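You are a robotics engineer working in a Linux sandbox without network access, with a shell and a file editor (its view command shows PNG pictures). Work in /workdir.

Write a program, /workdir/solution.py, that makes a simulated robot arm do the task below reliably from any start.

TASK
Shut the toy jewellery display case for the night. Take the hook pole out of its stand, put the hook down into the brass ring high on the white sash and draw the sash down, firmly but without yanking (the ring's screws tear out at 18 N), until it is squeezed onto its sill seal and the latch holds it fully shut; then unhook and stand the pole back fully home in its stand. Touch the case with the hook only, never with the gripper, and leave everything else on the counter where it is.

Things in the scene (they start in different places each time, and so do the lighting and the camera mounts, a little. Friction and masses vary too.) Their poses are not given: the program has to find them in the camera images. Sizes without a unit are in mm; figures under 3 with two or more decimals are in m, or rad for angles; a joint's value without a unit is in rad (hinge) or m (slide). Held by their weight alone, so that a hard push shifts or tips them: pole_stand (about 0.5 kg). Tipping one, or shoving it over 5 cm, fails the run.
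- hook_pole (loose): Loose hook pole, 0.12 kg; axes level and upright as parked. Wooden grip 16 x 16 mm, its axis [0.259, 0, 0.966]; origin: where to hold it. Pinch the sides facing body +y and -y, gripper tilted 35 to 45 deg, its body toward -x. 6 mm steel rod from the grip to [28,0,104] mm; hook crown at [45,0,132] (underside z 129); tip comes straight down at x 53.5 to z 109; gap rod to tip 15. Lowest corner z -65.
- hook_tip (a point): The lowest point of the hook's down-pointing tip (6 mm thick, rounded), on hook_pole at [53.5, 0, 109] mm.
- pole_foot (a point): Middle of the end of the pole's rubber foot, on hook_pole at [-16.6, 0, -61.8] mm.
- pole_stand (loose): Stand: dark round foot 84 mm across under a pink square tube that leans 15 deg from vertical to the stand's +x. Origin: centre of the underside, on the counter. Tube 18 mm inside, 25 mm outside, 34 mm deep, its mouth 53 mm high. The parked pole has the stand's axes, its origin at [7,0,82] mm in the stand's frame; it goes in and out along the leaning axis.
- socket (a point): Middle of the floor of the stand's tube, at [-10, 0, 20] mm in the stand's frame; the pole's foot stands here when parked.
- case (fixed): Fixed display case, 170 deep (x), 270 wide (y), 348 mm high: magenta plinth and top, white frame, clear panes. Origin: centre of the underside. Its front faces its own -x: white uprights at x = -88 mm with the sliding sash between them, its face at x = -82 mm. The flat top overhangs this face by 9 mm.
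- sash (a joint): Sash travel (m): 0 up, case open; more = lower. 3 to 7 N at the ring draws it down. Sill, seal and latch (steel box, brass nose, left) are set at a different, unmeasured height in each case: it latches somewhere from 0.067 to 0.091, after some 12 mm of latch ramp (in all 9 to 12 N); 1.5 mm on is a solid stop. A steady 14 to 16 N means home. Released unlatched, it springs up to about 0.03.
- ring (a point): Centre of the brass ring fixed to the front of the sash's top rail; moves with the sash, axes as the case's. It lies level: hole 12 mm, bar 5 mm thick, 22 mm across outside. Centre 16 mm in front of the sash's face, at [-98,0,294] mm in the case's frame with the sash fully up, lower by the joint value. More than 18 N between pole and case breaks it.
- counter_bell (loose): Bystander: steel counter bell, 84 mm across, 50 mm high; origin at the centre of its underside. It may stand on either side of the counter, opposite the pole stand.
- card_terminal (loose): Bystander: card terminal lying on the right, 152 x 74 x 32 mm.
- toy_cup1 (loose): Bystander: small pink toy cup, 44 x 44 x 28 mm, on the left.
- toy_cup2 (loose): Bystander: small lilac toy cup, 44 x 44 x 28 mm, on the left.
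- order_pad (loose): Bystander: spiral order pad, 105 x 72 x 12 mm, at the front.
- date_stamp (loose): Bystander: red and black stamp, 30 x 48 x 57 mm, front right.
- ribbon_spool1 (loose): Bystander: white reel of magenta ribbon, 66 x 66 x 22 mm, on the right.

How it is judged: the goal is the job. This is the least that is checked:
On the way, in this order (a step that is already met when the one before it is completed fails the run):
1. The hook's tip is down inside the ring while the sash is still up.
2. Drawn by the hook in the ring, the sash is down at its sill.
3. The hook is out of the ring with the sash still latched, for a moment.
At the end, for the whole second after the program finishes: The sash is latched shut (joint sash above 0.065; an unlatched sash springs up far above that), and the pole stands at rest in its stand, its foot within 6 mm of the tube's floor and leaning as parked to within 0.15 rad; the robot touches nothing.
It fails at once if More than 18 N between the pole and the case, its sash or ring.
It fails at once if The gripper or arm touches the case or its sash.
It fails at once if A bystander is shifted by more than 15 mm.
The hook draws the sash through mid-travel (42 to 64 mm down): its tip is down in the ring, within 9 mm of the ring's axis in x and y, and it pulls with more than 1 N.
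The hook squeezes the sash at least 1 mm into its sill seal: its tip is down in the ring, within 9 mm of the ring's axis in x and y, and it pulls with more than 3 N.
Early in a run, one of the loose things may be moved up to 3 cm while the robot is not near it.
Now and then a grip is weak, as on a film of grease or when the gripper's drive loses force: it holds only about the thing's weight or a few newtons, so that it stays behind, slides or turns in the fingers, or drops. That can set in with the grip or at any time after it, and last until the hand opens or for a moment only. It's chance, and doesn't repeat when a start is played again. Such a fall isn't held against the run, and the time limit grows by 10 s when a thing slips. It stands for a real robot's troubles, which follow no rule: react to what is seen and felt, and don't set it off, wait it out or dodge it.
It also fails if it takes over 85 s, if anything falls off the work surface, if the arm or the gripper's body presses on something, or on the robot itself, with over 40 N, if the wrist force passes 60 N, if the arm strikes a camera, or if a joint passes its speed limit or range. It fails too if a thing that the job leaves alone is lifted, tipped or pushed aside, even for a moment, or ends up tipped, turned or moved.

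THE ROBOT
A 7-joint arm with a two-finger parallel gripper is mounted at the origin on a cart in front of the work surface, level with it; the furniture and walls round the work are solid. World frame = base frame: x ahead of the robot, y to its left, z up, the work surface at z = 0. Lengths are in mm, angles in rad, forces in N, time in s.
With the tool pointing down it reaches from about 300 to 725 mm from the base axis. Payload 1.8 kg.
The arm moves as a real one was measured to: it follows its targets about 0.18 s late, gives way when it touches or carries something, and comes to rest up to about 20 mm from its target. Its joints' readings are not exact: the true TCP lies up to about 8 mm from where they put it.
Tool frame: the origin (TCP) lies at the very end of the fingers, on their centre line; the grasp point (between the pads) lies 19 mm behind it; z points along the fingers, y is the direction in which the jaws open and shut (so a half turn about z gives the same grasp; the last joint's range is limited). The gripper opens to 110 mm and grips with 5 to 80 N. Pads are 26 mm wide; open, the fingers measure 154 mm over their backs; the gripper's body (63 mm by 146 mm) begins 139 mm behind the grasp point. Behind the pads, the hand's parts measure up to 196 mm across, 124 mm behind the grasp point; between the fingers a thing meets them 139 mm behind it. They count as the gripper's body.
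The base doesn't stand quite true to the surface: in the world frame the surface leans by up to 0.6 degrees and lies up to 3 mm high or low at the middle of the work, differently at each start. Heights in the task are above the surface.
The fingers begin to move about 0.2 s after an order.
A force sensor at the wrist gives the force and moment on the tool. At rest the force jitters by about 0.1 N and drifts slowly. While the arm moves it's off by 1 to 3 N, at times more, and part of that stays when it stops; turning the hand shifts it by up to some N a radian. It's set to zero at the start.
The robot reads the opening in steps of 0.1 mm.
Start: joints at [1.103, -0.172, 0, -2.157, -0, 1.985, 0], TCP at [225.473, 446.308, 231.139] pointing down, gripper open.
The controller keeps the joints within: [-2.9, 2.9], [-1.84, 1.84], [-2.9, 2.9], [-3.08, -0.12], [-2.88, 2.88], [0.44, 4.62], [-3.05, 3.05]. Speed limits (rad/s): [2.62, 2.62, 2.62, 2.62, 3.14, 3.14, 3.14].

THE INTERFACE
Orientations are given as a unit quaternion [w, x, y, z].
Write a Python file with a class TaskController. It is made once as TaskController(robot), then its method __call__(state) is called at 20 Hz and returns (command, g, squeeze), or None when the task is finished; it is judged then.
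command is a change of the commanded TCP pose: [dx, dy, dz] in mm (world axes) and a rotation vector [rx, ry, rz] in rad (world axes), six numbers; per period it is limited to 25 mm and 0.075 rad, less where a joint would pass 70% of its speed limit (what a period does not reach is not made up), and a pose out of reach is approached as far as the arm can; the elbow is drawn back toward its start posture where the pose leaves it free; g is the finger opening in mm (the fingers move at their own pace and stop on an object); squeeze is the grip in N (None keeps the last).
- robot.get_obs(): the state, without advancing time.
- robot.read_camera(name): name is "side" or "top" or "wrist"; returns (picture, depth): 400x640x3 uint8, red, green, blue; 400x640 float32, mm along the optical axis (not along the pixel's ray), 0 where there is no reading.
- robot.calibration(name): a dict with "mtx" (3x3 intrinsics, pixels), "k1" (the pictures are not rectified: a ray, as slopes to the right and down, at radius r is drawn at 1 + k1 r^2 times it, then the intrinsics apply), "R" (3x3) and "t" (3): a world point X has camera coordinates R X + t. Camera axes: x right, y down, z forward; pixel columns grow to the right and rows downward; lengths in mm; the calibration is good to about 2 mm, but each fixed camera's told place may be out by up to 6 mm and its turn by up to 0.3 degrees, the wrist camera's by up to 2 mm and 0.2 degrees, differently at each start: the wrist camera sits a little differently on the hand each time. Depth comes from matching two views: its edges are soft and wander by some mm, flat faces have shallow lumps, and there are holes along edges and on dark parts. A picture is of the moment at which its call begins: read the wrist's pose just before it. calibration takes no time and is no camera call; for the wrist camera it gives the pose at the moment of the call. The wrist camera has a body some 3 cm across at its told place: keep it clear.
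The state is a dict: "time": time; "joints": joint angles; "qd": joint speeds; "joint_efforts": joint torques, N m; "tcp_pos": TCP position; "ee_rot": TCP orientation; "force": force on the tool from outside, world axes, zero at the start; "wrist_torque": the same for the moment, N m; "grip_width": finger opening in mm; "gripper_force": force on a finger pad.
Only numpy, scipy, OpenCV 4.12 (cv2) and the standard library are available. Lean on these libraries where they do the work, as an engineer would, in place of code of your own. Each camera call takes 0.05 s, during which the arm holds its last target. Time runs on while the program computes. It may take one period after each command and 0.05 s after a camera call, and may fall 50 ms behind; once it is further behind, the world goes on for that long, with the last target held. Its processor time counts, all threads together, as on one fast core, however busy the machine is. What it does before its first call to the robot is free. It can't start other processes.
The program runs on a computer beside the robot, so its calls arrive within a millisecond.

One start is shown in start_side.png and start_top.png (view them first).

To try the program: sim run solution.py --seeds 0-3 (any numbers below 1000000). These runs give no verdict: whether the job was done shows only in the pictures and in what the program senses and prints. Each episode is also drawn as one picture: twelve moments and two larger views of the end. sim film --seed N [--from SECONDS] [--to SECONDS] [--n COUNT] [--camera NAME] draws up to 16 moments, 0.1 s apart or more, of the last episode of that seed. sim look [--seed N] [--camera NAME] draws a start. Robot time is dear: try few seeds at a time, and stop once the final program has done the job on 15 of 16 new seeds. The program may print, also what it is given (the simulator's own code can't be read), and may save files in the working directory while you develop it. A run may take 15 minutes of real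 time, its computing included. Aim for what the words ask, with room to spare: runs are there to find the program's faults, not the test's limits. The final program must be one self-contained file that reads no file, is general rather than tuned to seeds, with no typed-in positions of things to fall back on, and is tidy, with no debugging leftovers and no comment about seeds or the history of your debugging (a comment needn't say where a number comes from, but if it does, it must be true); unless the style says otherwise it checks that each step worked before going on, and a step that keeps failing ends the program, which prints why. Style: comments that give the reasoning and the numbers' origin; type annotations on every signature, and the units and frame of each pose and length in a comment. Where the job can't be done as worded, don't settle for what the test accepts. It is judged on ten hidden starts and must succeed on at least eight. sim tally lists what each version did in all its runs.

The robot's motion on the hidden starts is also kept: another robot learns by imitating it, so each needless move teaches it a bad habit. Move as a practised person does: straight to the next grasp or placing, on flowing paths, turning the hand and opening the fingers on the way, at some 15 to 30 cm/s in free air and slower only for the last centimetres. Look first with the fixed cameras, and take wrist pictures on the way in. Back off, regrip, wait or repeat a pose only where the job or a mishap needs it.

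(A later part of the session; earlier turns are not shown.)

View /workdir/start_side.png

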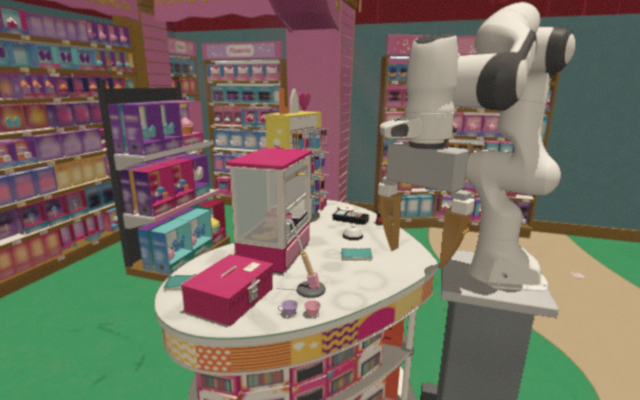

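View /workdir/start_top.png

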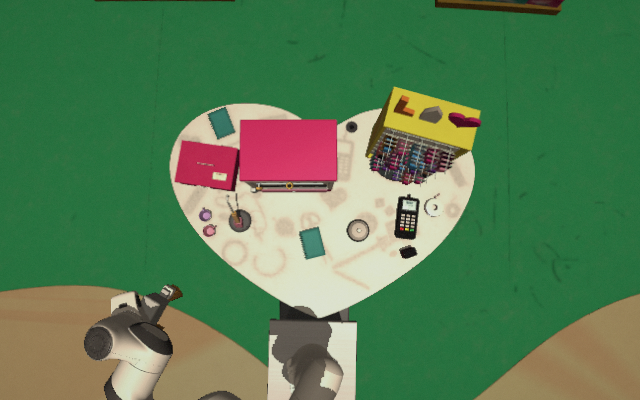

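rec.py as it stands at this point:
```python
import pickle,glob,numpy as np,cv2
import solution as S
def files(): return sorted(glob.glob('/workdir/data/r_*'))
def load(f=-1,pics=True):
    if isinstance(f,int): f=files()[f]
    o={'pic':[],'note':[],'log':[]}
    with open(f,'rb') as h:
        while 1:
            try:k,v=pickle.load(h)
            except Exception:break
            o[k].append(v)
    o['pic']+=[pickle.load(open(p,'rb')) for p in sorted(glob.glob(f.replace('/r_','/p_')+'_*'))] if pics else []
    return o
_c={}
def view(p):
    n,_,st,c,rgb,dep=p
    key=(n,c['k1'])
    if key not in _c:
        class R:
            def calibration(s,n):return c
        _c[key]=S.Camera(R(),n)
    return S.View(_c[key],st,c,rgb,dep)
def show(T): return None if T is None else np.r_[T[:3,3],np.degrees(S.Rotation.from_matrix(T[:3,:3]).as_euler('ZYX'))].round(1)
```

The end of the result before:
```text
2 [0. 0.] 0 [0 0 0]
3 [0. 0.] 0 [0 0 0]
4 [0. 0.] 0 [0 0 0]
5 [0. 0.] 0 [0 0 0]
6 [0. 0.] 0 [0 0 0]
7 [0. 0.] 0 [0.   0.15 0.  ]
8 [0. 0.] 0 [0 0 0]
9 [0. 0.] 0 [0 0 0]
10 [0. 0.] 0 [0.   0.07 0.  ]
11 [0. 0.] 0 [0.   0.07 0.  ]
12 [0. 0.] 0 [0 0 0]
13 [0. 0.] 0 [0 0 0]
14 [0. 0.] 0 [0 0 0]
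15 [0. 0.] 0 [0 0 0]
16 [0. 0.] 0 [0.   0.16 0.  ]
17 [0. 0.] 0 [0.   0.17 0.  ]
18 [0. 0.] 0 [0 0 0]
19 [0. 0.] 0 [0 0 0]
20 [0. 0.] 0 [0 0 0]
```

```bash
cd /workdir && cat > injA.py <<'EOF'

_B0 = TaskController
HOME_FORCE = 8.3; LATCH_TRAVEL = (30, 91); SEARCH = [(0, 2.5)] + SEARCH
class TaskController(_B0):
    def over_ring(s, back, up, left=0.0):
        return _B0.over_ring(s, back, up, left + (0 if s.mishaps else 8))
    def pull_again(s):
        global HOME_FORCE; HOME_FORCE = 14.0
        return _B0.pull_again(s)
EOF
cat > mk.py <<'EOF'
import sys
# mk.py out hide "cond|dur|g,sq" ...
print('''
_B0 = TaskController
class TaskController(_B0):
    t0 = None; todo = %r
    def weak(s): return False if %r == 'hide' else _B0.weak(s)
    def __call__(s, st):
        o = _B0.__call__(s, st)
        if o is None or not s.todo or not hasattr(s, 'held') and 'held' in s.todo[0]: return o
        c, dur, ov = s.todo[0].split('|')
        if s.t0 is None and o[1] == 0 and eval(c): s.t0 = s.now; print('INJECT %%.2f' %% s.now)
        if s.t0 is not None:
            if o[1] > 0 or s.now > s.t0 + float(dur): s.todo = s.todo[1:]; s.t0 = None
            else: return (o[0], *eval(ov))
        return o
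''' % (sys.argv[2:], sys.argv[1]))
EOF
python mk.py show "True|99|15.95,5" "s.latched and s.hooked() and s.tip()[2]>-13 and 'held'|99|15.92,5" > injB.py
cat solution.py injA.py devtail.py > devA.py; cat solution.py injB.py devtail.py > devB.py
(sim run devA.py --seeds 1 > A.txt 2>&1 &  sleep 2; sim run devB.py --seeds 7 > B.txt 2>&1; wait); cat A.txt B.txt
```

```text
seed 1: ran (24.87 s, 0.72 s of it while the program computed)
  peaks (forces smoothed over 0.04 s; joint_speed as a share of its limit): {'wrist_N': 13.3, 'joint_speed': 0.58}
  printed:
    /workdir/data/r_1799220788767_3088.pkl
       5.22 grasped tip [ -69.  -256.9 -102.5] foot [-2.2  0.9  1. ] F [ 0.5  0.3 -1. ] grasp@ [ 0.2 -1.9 -0.6] tcp/case [-251.6 -244.2   65.7]
       9.18 over ring tip [-3.3  6.7  8.9] foot [ 73.6 228.8 132.2] F [0. 0. 0.] grasp@ [ 0.2 -1.5 -0.6] tcp/case [-138.7   -8.1  175.4]
    12.3 s: the sash is home, 74 mm down, under 8.3 N
       12.43 home tip [  0.4   3.5 -19.6] foot [105.3 228.5  36.9] F [-0.2 -1.2  9.5] grasp@ [ 0.5 -1.6 -0.6] tcp/case [-133.1  -10.3   75.4]
       12.43 lower tip [  0.4   3.5 -19.6] foot [105.3 228.5  36.9] F [-0.2 -1.2  9.5] grasp@ [ 0.5 -1.6 -0.6] tcp/case [-133.1  -10.3   75.4]
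    13.1 s: the sash did not stay latched
       13.07 again tip [ -0.6   4.1 -14.1] foot [ 95.  228.5  59.5] F [ 1.4 -2.5  1.1] grasp@ [ 0.3 -1.5 -0.5] tcp/case [-136.3  -10.1   99.6]
       13.07 over ring tip [ -0.6   4.1 -14.1] foot [ 95.  228.5  59.5] F [ 1.4 -2.5  1.1] grasp@ [ 0.3 -1.5 -0.5] tcp/case [-136.3  -10.1   99.6]
    15.2 s: the sash is home, 85 mm down, under 14.2 N
       15.47 home tip [  0.4   3.4 -16.7] foot [107.3 229.   28.9] F [-0.9 -1.3  8.4] grasp@ [ 0.7 -1.6 -0.7] tcp/case [-133.1  -10.2   66.9]
       15.47 lower tip [  0.4   3.4 -16.7] foot [107.3 229.   28.9] F [-0.9 -1.3  8.4] grasp@ [ 0.7 -1.6 -0.7] tcp/case [-133.1  -10.2   66.9]
    19.6 s: the foot met the tube's rim
       19.62 lower tip [ -73.6 -252.2    5.6] foot [ 1.8  1.9 29.8] F [-0.2  0.4  2.9] grasp@ [ 0.3 -1.7 -0.7] tcp/case [-249.7 -238.6   93.8]
       22.37 stopped tip [ -80.6 -254.1  -22.8] foot [ 1.9 -0.1  0.4] F [-2.9  0.9  6.1] grasp@ [ 0.3 -1.6 -0.6] tcp/case [-256.9 -239.5   65.4]
    23.6 s: done: the sash is latched and the pole is in its stand, -0.5 mm above fully home
seed 1 drawn, picture: /workdir/pics/film_27_1.png
1 run
seed 7: ran (28.94 s, 0.74 s of it while the program computed)
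  peaks (forces smoothed over 0.04 s; joint_speed as a share of its limit): {'wrist_N': 13.45, 'joint_speed': 0.5}
  printed:
    /workdir/data/r_1799220790233_3095.pkl
    INJECT 5.12
       5.72 grasped tip [ -77.  -248.8 -103.1] foot [-1.9 -1.7  1.3] F [-0.3  0.1 -1.3] grasp@ [ 0.6 -0.   0.4] tcp/case [-205. -255.   67.]
    5.7 s: the grip went weak in the stand
       5.72 recover tip [ -77.  -248.8 -103.1] foot [-1.9 -1.7  1.3] F [-0.3  0.1 -1.3] grasp@ [ 0.6 -0.   0.4] tcp/case [-205. -255.   67.]
       5.97 stopped tip [ -76.8 -248.7 -103. ] foot [-1.5 -1.4  1.4] F [-0.2  0.4 -0.6] grasp@ [ 0.2 -0.5  0.5] tcp/case [-204.9 -255.3   67.2]
       6.57 close tip [ -76.9 -248.8 -103.6] foot [-1.6 -0.4  0.8] F [-0.1  0.   0.3] grasp@ [ 0.2 -0.5  0.5] tcp/case [-205.2 -255.6   66.6]
       6.97 grasped tip [ -77.4 -249.7 -103.9] foot [-2.  -1.   0.5] F [ 0.1 -0.2  0.1] grasp@ [ 0.3 -0.2  0.2] tcp/case [-205.7 -256.    66.1]
       10.52 over ring tip [ 2.  -1.2  7.9] foot [ 54.5 228.3 111.4] F [0. 0. 0.] grasp@ [ 0.  -0.7  0.1] tcp/case [-133.4  -19.2  160.7]
    14.4 s: the sash is home, 71 mm down, under 13.9 N
       14.72 home tip [  2.   -0.6 -15.9] foot [ 77.  233.5  36.1] F [0.2 0.7 5.8] grasp@ [ 0. -1. -0.] tcp/case [-131.9  -16.8   82.4]
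       14.72 lower tip [  2.   -0.6 -15.9] foot [ 77.  233.5  36.1] F [0.2 0.7 5.8] grasp@ [ 0. -1. -0.] tcp/case [-131.9  -16.8   82.4]
    INJECT 15.17
    15.2 s: the grip went weak in the ring
       15.22 recover tip [-1.8 -0.4 -8.2] foot [ 68.2 231.5  45.9] F [ 0.8  0.6 -0. ] grasp@ [ 0. -1.  0.] tcp/case [-137.4  -18.1   93.8]
       15.47 regrip tip [-2.3 -0.1 -6.5] foot [ 66.2 227.6  48. ] F [ 0.2  0.2 -0.8] grasp@ [ 0.2 -1.1  0.4] tcp/case [-138.3  -20.4   96.2]
       18.74 close tip [  6.5  -0.1 -12.1] foot [142.6 265.4  48.7] F [-0.2  0.2  1.3] grasp@ [-8.9 -1.1  3.5] tcp/case [-97.1   1.2  82.6]
       21.84 home tip [  1.5   0.5 -14.5] foot [ 77.  228.   40.3] F [ 0.2 -0.5  0.3] grasp@ [-7.8 -1.   4.9] tcp/case [-143.3  -20.9   90.3]
       21.84 lower tip [  1.5   0.5 -14.5] foot [ 77.  228.   40.3] F [ 0.2 -0.5  0.3] grasp@ [-7.8 -1.   4.9] tcp/case [-143.3  -20.9   90.3]
       26.64 stopped tip [ -90.  -253.6  -36.8] foot [-0.1  0.4 -0.3] F [-0.2  0.2  3.7] grasp@ [-7.8 -0.9  4.9] tcp/case [-224.7 -261.5   70.2]
    27.6 s: done: the sash is latched and the pole is in its stand, -0.2 mm above fully home
seed 7 drawn, picture: /workdir/pics/film_28_7.png
1 run
```

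```bash
cd /workdir && sim film --seed 7 --from 15 --to 22 --n 12; cat > clear.py <<'EOF'
from rec import *
import sys
np.set_printoptions(suppress=True,linewidth=200)
# clearance of the fingertips' corners from the case front, by the ring as last seen
for k in map(int,sys.argv[1:]):
    d=load(k,False);R=[(t,w[1]) for t,w in d['note'] if w[0]=='ring' and w[1] is not None];z0=[w[1][0][2,3]-81.6 for t,w in d['note'] if w[0]=='parked' and w[1]][0];best=[]
    for l in d['log']:
        r=[x for t,x in R if t<=l['time']]
        if not r:continue
        c=r[-1]@S.pose((98,0,z0-r[-1][2,3]));T=S.tcp_pose(l);w=l['grip_width']/2+4
        P=S.local(c,S.place(T,[(x,y,0) for x in np.linspace(-13,13,14) for y in(-w,w)]))
        P=P[abs(P[:,1])<140]
        if len(P): best.append((min((-81-P[:,0]).min(),S.box_distance(P,(0,0,0),(89,140,77)).min()),l['time']))
    print(k,np.round(min(best),1),'q4',min(l['joints'][3] for l in d['log']).round(2),'q5',max(abs(l['joints'][4]) for l in d['log']).round(2))
EOF
OMP_NUM_THREADS=1 python clear.py -1 -2 17 18
```

```text
picture: /workdir/pics/part_2_7.png
-1 [ 1.2 18.2] q4 -2.89 q5 1.98
-2 [30.4 15. ] q4 -2.83 q5 0.52
17 [10.3 12.4] q4 -2.66 q5 2.86
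18 [-1.  14.2] q4 -2.9 q5 2.46
```

View /workdir/pics/part_2_7.png

```bash
cd /workdir && cat > t16.py <<'EOF'
from rec import *
import sys
np.set_printoptions(suppress=True,linewidth=200)
k=int(sys.argv[1]);t0,t1=float(sys.argv[2]),float(sys.argv[3])
d=load(k,False);R=[(t,w[1]) for t,w in d['note'] if w[0]=='ring' and w[1] is not None];z0=[w[1][0][2,3]-81.6 for t,w in d['note'] if w[0]=='parked' and w[1]][0];H=[(t,w[1]) for t,w in d['note'] if w[0]=='held' and w[1] is not None]
for l in d['log'][::2]:
    if t0<l['time']<t1:
        r=[x for t,x in R if t<=l['time']];h=[x for t,x in H if t<=l['time']][-1];c=r[-1]@S.pose((98,0,z0-r[-1][2,3]));T=S.tcp_pose(l)
        print('%.2f'%l['time'],'tcp',show(np.linalg.inv(c)@T@S.pose(roll=np.pi)),'tgt',S.local(c,l['target'][:3,3]).round(1),'pole',show(np.linalg.inv(c)@T@h)[[0,1,2,4]],'F',l['F'].round(1),l['grip_width'],'ring',r[-1][:3,3].round(1))
EOF
OMP_NUM_THREADS=1 python t16.py -1 15 20;  OMP_NUM_THREADS=1 python t16.py 18 12.5 15.5
```

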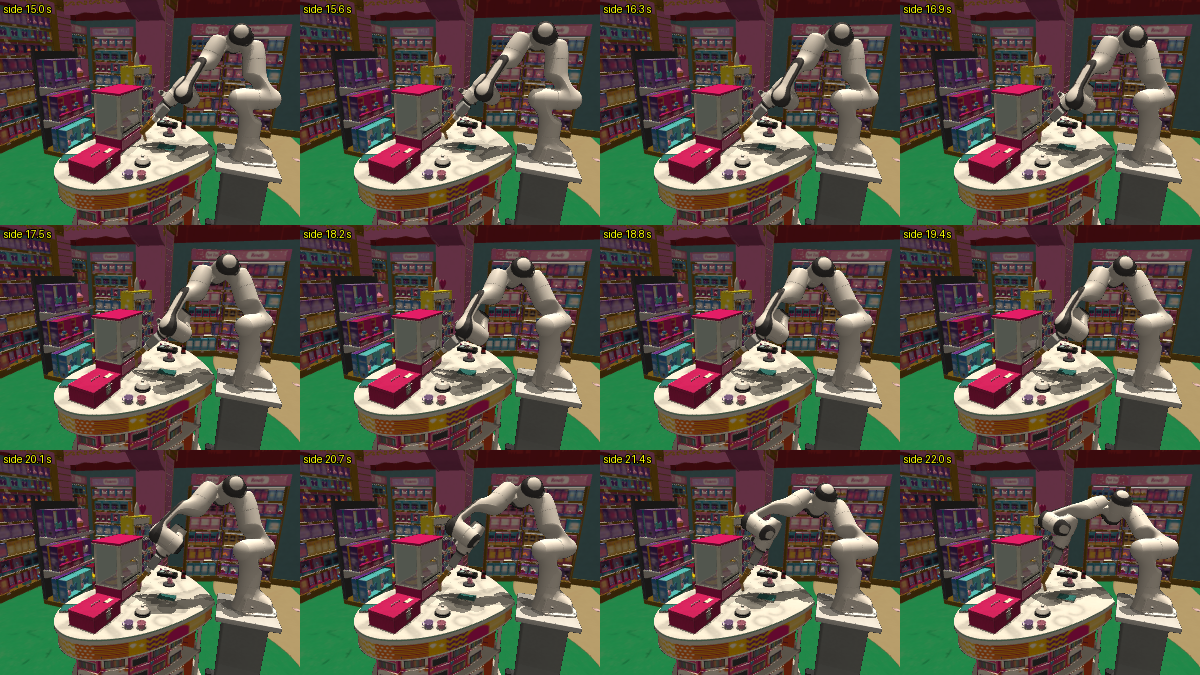

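```text
15.07 tcp [-136.9  -15.6   82.3   22.6  -39.1    1.3] tgt [-135.6  -17.8   94.8] pole [-148.3  -19.8   97.1   -0. ] F [ 0.3 -0.2 -0.1] 13.35 ring [633.7  92.2 229.5]
15.22 tcp [-137.4  -18.1   90.    24.1  -38.9    0.2] tgt [-137.4  -18.1   90. ] pole [-148.6  -22.1  104.7    0. ] F [ 0.8  0.6 -0. ] 15.6 ring [633.8  92.2 229.7]
15.32 tcp [-136.7  -20.6   95.8   24.8  -38.8   -0.6] tgt [-137.4  -18.1   90. ] pole [-147.9  -24.5  110.5    0.1] F [ 0.7 -0.7  1.1] 15.6 ring [633.8  92.2 229.7]
15.47 tcp [-138.3  -20.4   92.5   25.   -38.3   -0.9] tgt [-137.3  -19.9   92.1] pole [-149.9  -24.2  107.1    0.8] F [ 0.2  0.2 -0.8] 15.899999999999997 ring [633.9  91.7 229.5]
15.57 tcp [-139.2  -18.8   92.    24.5  -38.3   -0.5] tgt [-135.   -18.8   91.1] pole [-150.7  -22.7  106.6    0.9] F [-0.3 -0.1  0.9] 15.899999999999997 ring [633.9  91.7 229.5]
15.67 tcp [-139.   -19.1   89.4   24.2  -38.3   -0.5] tgt [-132.8  -17.7   90.1] pole [-150.5  -22.8  103.9    0.9] F [-0.7 -0.4 -0.1] 15.899999999999997 ring [633.9  91.7 229.5]
15.88 tcp [-136.5  -18.9   87.    22.6  -38.8   -0.7] tgt [-128.9  -16.3   88.4] pole [-148.4  -22.5   97.9    3.1] F [ 0.3 -0.2  0.3] 15.899999999999997 ring [634.   92.3 229.4]
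15.97 tcp [-135.1  -18.3   87.    21.8  -38.9   -0.8] tgt [-127.1  -15.4   87.6] pole [-147.   -21.7   97.9    3.1] F [-1.1  0.4  1. ] 15.899999999999997 ring [634.   92.3 229.4]
16.12 tcp [-129.1  -17.3   85.1   18.9  -39.7   -1.3] tgt [-124.3  -13.8   86.3] pole [-141.3  -19.7   94.8   -0.1] F [-0.1 -0.4 -0. ] 15.899999999999997 ring [634.2  92.2 229.4]
16.23 tcp [-128.4  -10.9   86.1   18.3  -40.2   -1.3] tgt [-122.3  -12.8   85.5] pole [-140.8  -13.1   95.7   -0.6] F [-0.5  0.4 -0.3] 15.899999999999997 ring [634.2  92.2 229.4]
16.38 tcp [-125.2  -12.5   87.5   16.3  -40.7   -1. ] tgt [-119.5  -11.8   84.3] pole [-137.1  -14.9   94.    -4.1] F [-0.6  0.3  0. ] 15.899999999999997 ring [634.5  92.8 229.6]
16.52 tcp [-121.3  -15.5   87.    13.9  -41.2   -0.6] tgt [-116.5  -10.2   83.1] pole [-133.3  -17.5   93.4   -4.5] F [-0.1  0.2  0.3] 16.049999999999997 ring [634.5  92.8 229.6]
16.68 tcp [-118.3  -11.4   85.9   13.4  -41.9   -1.4] tgt [-113.7   -8.5   81.9] pole [-130.5  -12.4   91.1   -7.3] F [0.2 0.3 0.5] 15.899999999999997 ring [634.7  92.4 229.6]
16.77 tcp [-116.1   -7.7   85.3   12.2  -42.4   -1.4] tgt [-111.9   -7.6   81.1] pole [-128.4   -8.4   90.4   -7.8] F [0.4 0.3 0.7] 15.899999999999997 ring [634.7  92.4 229.6]
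16.88 tcp [-113.3   -6.    84.8   10.9  -42.7   -1.2] tgt [-110.    -6.7   80.3] pole [-125.7   -6.5   89.9   -8.1] F [0.2 0.1 1.6] 15.899999999999997 ring [634.7  92.4 229.6]
17.02 tcp [-109.1   -8.2   84.3    9.3  -43.1   -1.2] tgt [-107.4   -5.4   79.4] pole [-120.8   -9.6   89.2  -11.5] F [0.1 0.1 1.9] 15.899999999999997 ring [635.2  92.4 229.9]
17.12 tcp [-106.4   -8.3   84.     8.3  -43.5   -1.1] tgt [-105.5   -4.5   78.7] pole [-118.2   -9.4   88.8  -11.9] F [0.4 0.4 2.9] 15.899999999999997 ring [635.2  92.4 229.9]
17.27 tcp [-104.6   -4.8   83.1    6.3  -44.    -0.9] tgt [-103.    -3.    77.7] pole [-115.8   -5.2   88.   -14.9] F [ 0.4 -0.3  3.3] 15.899999999999997 ring [635.6  92.  230.1]
17.38 tcp [-103.2   -2.5   82.4    5.4  -44.2   -0.7] tgt [-101.2   -2.2   77.1] pole [-114.4   -2.7   87.3  -15.1] F [ 0.3 -0.1  4.4] 15.899999999999997 ring [635.6  92.  230.1]
17.48 tcp [-100.7   -3.3   82.3    4.2  -44.5   -0.6] tgt [-99.4  -1.5  76.4] pole [-111.9   -3.3   87.   -15.4] F [-0.2 -0.9  4. ] 15.899999999999997 ring [635.6  92.  230.1]
17.69 tcp [-99.4  -2.3  75.5   2.2 -44.4  -0.2] tgt [-96.2  -0.   75.4] pole [-110.1   -1.9   82.4  -17.1] F [ 0.2 -0.5  3.3] 15.899999999999997 ring [635.7  91.9 230.2]
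17.79 tcp [-97.6  -1.3  75.1   1.5 -44.6  -0.1] tgt [-96.    0.   75.3] pole [-108.4   -0.8   82.   -17.4] F [ 0.1 -0.1  3.1] 15.899999999999997 ring [635.7  91.9 230.2]
17.89 tcp [-96.3  -1.7  75.1   0.2 -44.9  -0. ] tgt [-96.    0.   75.3] pole [-107.    -0.9   82.   -17.6] F [ 0.1 -0.7  2.1] 15.899999999999997 ring [635.7  91.9 230.2]
17.99 tcp [-95.4   1.1  75.1  -0.5 -45.1   0.2] tgt [-96.    0.   75.3] pole [-106.2    1.9   81.9  -17.8] F [ 0.1 -0.2  4.3] 16.049999999999997 ring [635.7  91.9 230.2]
18.14 tcp [-96.6   2.1  72.1  -0.4 -44.8   0.2] tgt [-96.2   0.   78.3] pole [-104.1    3.3   87.7  -20.5] F [-0.4  0.6  0.8] 29.25 ring [636.2  91.9 230.7]
18.24 tcp [-96.5  -0.1  71.2  -0.3 -44.7   0.1] tgt [-96.   -0.   80.2] pole [-104.     1.1   86.8  -20.4] F [0.2 0.1 0.9] 29.849999999999998 ring [636.2  91.9 230.7]
18.34 tcp [-96.8  -1.4  73.3  -0.3 -44.6   0.1] tgt [-96.   -0.   80.2] pole [-104.3   -0.2   89.   -20.3] F [-0.4 -0.4  1.2] 30.0 ring [636.2  91.9 230.7]
18.49 tcp [-96.9   0.   75.6  -0.3 -44.6   0.3] tgt [-95.9  -0.   80.2] pole [-103.7   -4.3   89.6  -20.3] F [ 0.  -0.1  1.7] 30.0 ring [636.1  91.9 230.7]
18.59 tcp [-97.1   0.9  76.1  -0.2 -44.7   0.3] tgt [-95.9  -0.   80.2] pole [-104.    -3.4   90.1  -20.3] F [0.1 0.  1.1] 30.0 ring [636.1  91.9 230.7]
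18.74 tcp [-97.1   1.2  78.9  -0.  -44.8   0.1] tgt [-96.    0.1  80.2] pole [-101.4    3.3   89.9  -21.6] F [-0.2  0.2  1.3] 30.0 ring [636.2  91.8 230.8]
18.84 tcp [-96.8   0.8  79.5  -0.1 -44.9   0.1] tgt [-96.    0.1  80.2] pole [-101.1    2.9   90.6  -21.7] F [0.2 0.  1.7] 30.0 ring [636.2  91.8 230.8]
18.94 tcp [-96.7   0.6  79.5  -0.1 -44.9   0.1] tgt [-96.    0.1  80.2] pole [-101.     2.7   90.6  -21.7] F [-0.  -0.   1.6] 30.0 ring [636.2  91.8 230.8]
19.09 tcp [-96.7   0.4  79.6  -0.  -44.9   0.1] tgt [-96.9  -0.3  80.3] pole [-101.9    0.9   89.2  -21.3] F [-0.1 -0.1 -0.4] 13.35 ring [636.2  91.8 230.8]
19.19 tcp [-96.6   0.4  79.6   0.  -44.9   0. ] tgt [-99.6  -1.5  80.7] pole [-101.9    0.9   89.2  -21.3] F [-0.1 -0.3  0.5] 13.35 ring [636.2  91.8 230.8]
19.29 tcp [-98.   -0.1  79.4   0.7 -44.5  -0.3] tgt [-102.5   -2.8   81.2] pole [-103.2    0.4   89.1  -20.9] F [ 0.2 -0.2  1.4] 13.35 ring [636.2  91.8 230.8]
19.44 tcp [-100.6   -1.3   79.2    2.4  -43.1   -0.6] tgt [-106.6   -4.7   81.8] pole [-105.2   -0.5   88.8  -19.6] F [-0.6  0.2  1.7] 13.35 ring [636.   91.7 230.6]
19.54 tcp [-102.8   -3.7   78.8    3.7  -41.9   -0.7] tgt [-109.5   -5.9   82.3] pole [-107.2   -3.1   88.4  -18.4] F [-1.1  0.4  2.3] 13.35 ring [636.   91.7 230.6]
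19.69 tcp [-108.6   -4.8   79.1    6.4  -39.4   -1.1] tgt [-113.    -7.    82.7] pole [-112.9   -3.8   89.   -16.2] F [-1.7  0.3  0.7] 13.35 ring [636.2  91.  230.4]
19.79 tcp [-110.9   -4.7   81.1    7.5  -38.5   -0.9] tgt [-114.9   -8.    83. ] pole [-115.    -3.7   91.1  -15.3] F [-0.6  0.5 -0.5] 13.35 ring [636.2  91.  230.4]
19.89 tcp [-113.7   -6.8   81.4    8.9  -37.7   -1.4] tgt [-116.4   -8.7   83.2] pole [-117.7   -5.9   91.4  -14.6] F [0.3 1.4 0.1] 13.35 ring [636.2  91.  230.4]
12.56 tcp [-119.9  -11.    73.9   14.4  -41.7   -0.3] tgt [-114.7   -8.8   73.9] pole [-122.9   -9.6  112.2  -11. ] F [ 0.  -0.2  2.2] 16.049999999999997 ring [615.9  41.1 244.5]
12.66 tcp [-119.1   -8.6   73.8   13.8  -41.9   -0.6] tgt [-112.9   -8.    73.5] pole [-122.2   -7.1  112.1  -11.2] F [-0.1  0.1  1.8] 15.899999999999997 ring [615.9  41.1 244.5]
12.76 tcp [-117.4   -8.8   73.8   12.6  -42.2   -0.6] tgt [-111.    -7.1   73.2] pole [-120.6   -7.3  112.1  -11.5] F [0.  0.1 2.1] 15.899999999999997 ring [615.9  41.1 244.5]
12.91 tcp [-113.4   -8.5   73.7   10.   -42.7   -0.2] tgt [-108.3   -5.8   72.7] pole [-117.4   -7.6  112.1  -12.9] F [-0.4  0.9  1.5] 16.049999999999997 ring [615.9  41.1 244.5]
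13.01 tcp [-111.2   -5.9   73.3    9.4  -43.    -0.2] tgt [-106.6   -5.    72.4] pole [-115.3   -4.9  111.7  -13.2] F [0.2 0.6 2. ] 16.049999999999997 ring [615.9  41.1 244.5]
13.16 tcp [-107.4   -6.8   73.2    8.   -43.5   -0.7] tgt [-104.    -3.8   71.9] pole [-112.5   -6.5  111.6  -15.5] F [0.3 0.2 2.2] 16.049999999999997 ring [615.9  41.1 244.5]
13.26 tcp [-105.7   -5.3   73.     6.9  -43.7   -0.6] tgt [-102.4   -3.1   71.6] pole [-110.9   -5.   111.5  -15.7] F [-0.1  0.9  2.3] 16.049999999999997 ring [615.9  41.1 244.5]
13.36 tcp [-103.9   -3.9   73.     5.8  -43.9   -0.4] tgt [-100.8   -2.3   71.3] pole [-109.2   -3.6  111.4  -16. ] F [-0.   0.7  2.1] 15.899999999999997 ring [615.9  41.1 244.5]
13.51 tcp [-101.    -3.6   72.9    4.1  -44.4   -0.4] tgt [-98.4  -1.2  70.8] pole [-107.2   -3.6  111.2  -17.7] F [-0.1  0.2  3.2] 15.899999999999997 ring [615.9  41.1 244.5]
13.61 tcp [-99.3  -2.3  72.3   3.1 -44.6  -0.3] tgt [-96.8  -0.5  70.5] pole [-105.7   -2.3  110.6  -17.9] F [-0.3 -0.1  3. ] 15.899999999999997 ring [615.9  41.1 244.5]
13.76 tcp [-96.6  -1.7  72.1   1.4 -44.9  -0.2] tgt [-95.8  -0.   70.3] pole [-103.9   -2.4  111.2  -19.4] F [-0.4 -0.3  3. ] 15.899999999999997 ring [615.9  41.1 244.5]
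13.86 tcp [-95.1  -0.3  72.    0.6 -45.1  -0.1] tgt [-95.8  -0.   70.3] pole [-102.5   -0.9  111.   -19.6] F [-0.2 -0.2  3.5] 15.899999999999997 ring [615.9  41.1 244.5]
13.96 tcp [-94.1   1.7  72.   -0.  -45.2   0.2] tgt [-95.8  -0.   70.3] pole [-101.6    1.   111.   -19.7] F [-0.2  0.7  4.6] 16.049999999999997 ring [615.9  41.1 244.5]
14.06 tcp [-93.9   1.1  71.4  -0.4 -45.2   0.3] tgt [-95.8  -0.   70.3] pole [-101.4    0.4  110.4  -19.7] F [-0.2 -0.2  3.7] 23.549999999999997 ring [615.9  41.1 244.5]
14.21 tcp [-95.9   0.9  68.1  -0.3 -44.8   0.3] tgt [-96.2  -0.   75.6] pole [-102.3   -1.7  104.5  -22.8] F [-0.   0.1  2.4] 29.699999999999996 ring [615.9  41.1 244.5]
14.31 tcp [-96.6   0.6  67.6  -0.2 -44.6   0.2] tgt [-96.5  -0.   80.2] pole [-103.    -1.9  104.   -22.6] F [0.2 0.5 1.4] 30.0 ring [615.9  41.1 244.5]
14.46 tcp [-96.9  -1.   72.3  -0.3 -44.6   0.2] tgt [-97.1  -0.   86.7] pole [-101.6   -1.1  108.3  -22.9] F [-0.1  0.1  1.8] 30.0 ring [615.9  41.1 244.5]
14.56 tcp [-96.3  -1.4  76.9  -0.4 -44.8   0.2] tgt [-97.4  -0.   90.7] pole [-101.1   -1.5  112.9  -23.1] F [-0.3  0.1  1.5] 30.0 ring [615.9  41.1 244.5]
14.66 tcp [-96.6  -0.5  81.6  -0.4 -44.7   0.3] tgt [-97.4  -0.   91.4] pole [-101.3   -0.6  117.6  -23. ] F [0.  0.7 2.1] 30.0 ring [615.9  41.1 244.5]
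14.81 tcp [-97.6   0.6  91.3  -0.1 -45.    0.2] tgt [-99.3  -0.2  91.4] pole [-103.6    4.3  118.7  -22.9] F [-0.1  0.3  2.4] 30.0 ring [617.7  41.1 251.3]
14.91 tcp [-97.4   0.4  95.5   0.3 -45.4  -0.3] tgt [-99.3  -0.2  91.4] pole [-103.5    4.3  122.8  -23.2] F [-0.2  0.4  2.8] 30.0 ring [617.7  41.1 251.3]
15.01 tcp [-98.9  -0.   94.7   0.5 -45.3  -0.4] tgt [-99.3  -0.2  91.4] pole [-105.     4.   122.1  -23.1] F [-0.5  0.1  2.6] 30.0 ring [617.7  41.1 251.3]
15.16 tcp [-100.2   -1.6   93.1    0.4  -45.1   -0.5] tgt [-100.3   -0.7   91.6] pole [-101.4   -2.   111.4  -21.3] F [-0.2  0.3  2. ] 12.899999999999999 ring [617.7  41.1 251.3]
15.26 tcp [-100.2   -1.6   93.1    0.4  -45.1   -0.5] tgt [-103.2   -1.9   92.3] pole [-101.4   -2.   111.4  -21.4] F [0.3 0.7 3. ] 12.899999999999999 ring [617.7  41.1 251.3]
15.36 tcp [-100.4   -0.7   92.9    0.6  -44.9   -0.4] tgt [-106.2   -3.3   93. ] pole [-101.5   -1.2  111.2  -21.2] F [-0.3  0.5  4.1] 12.899999999999999 ring [617.7  41.1 251.3]
```

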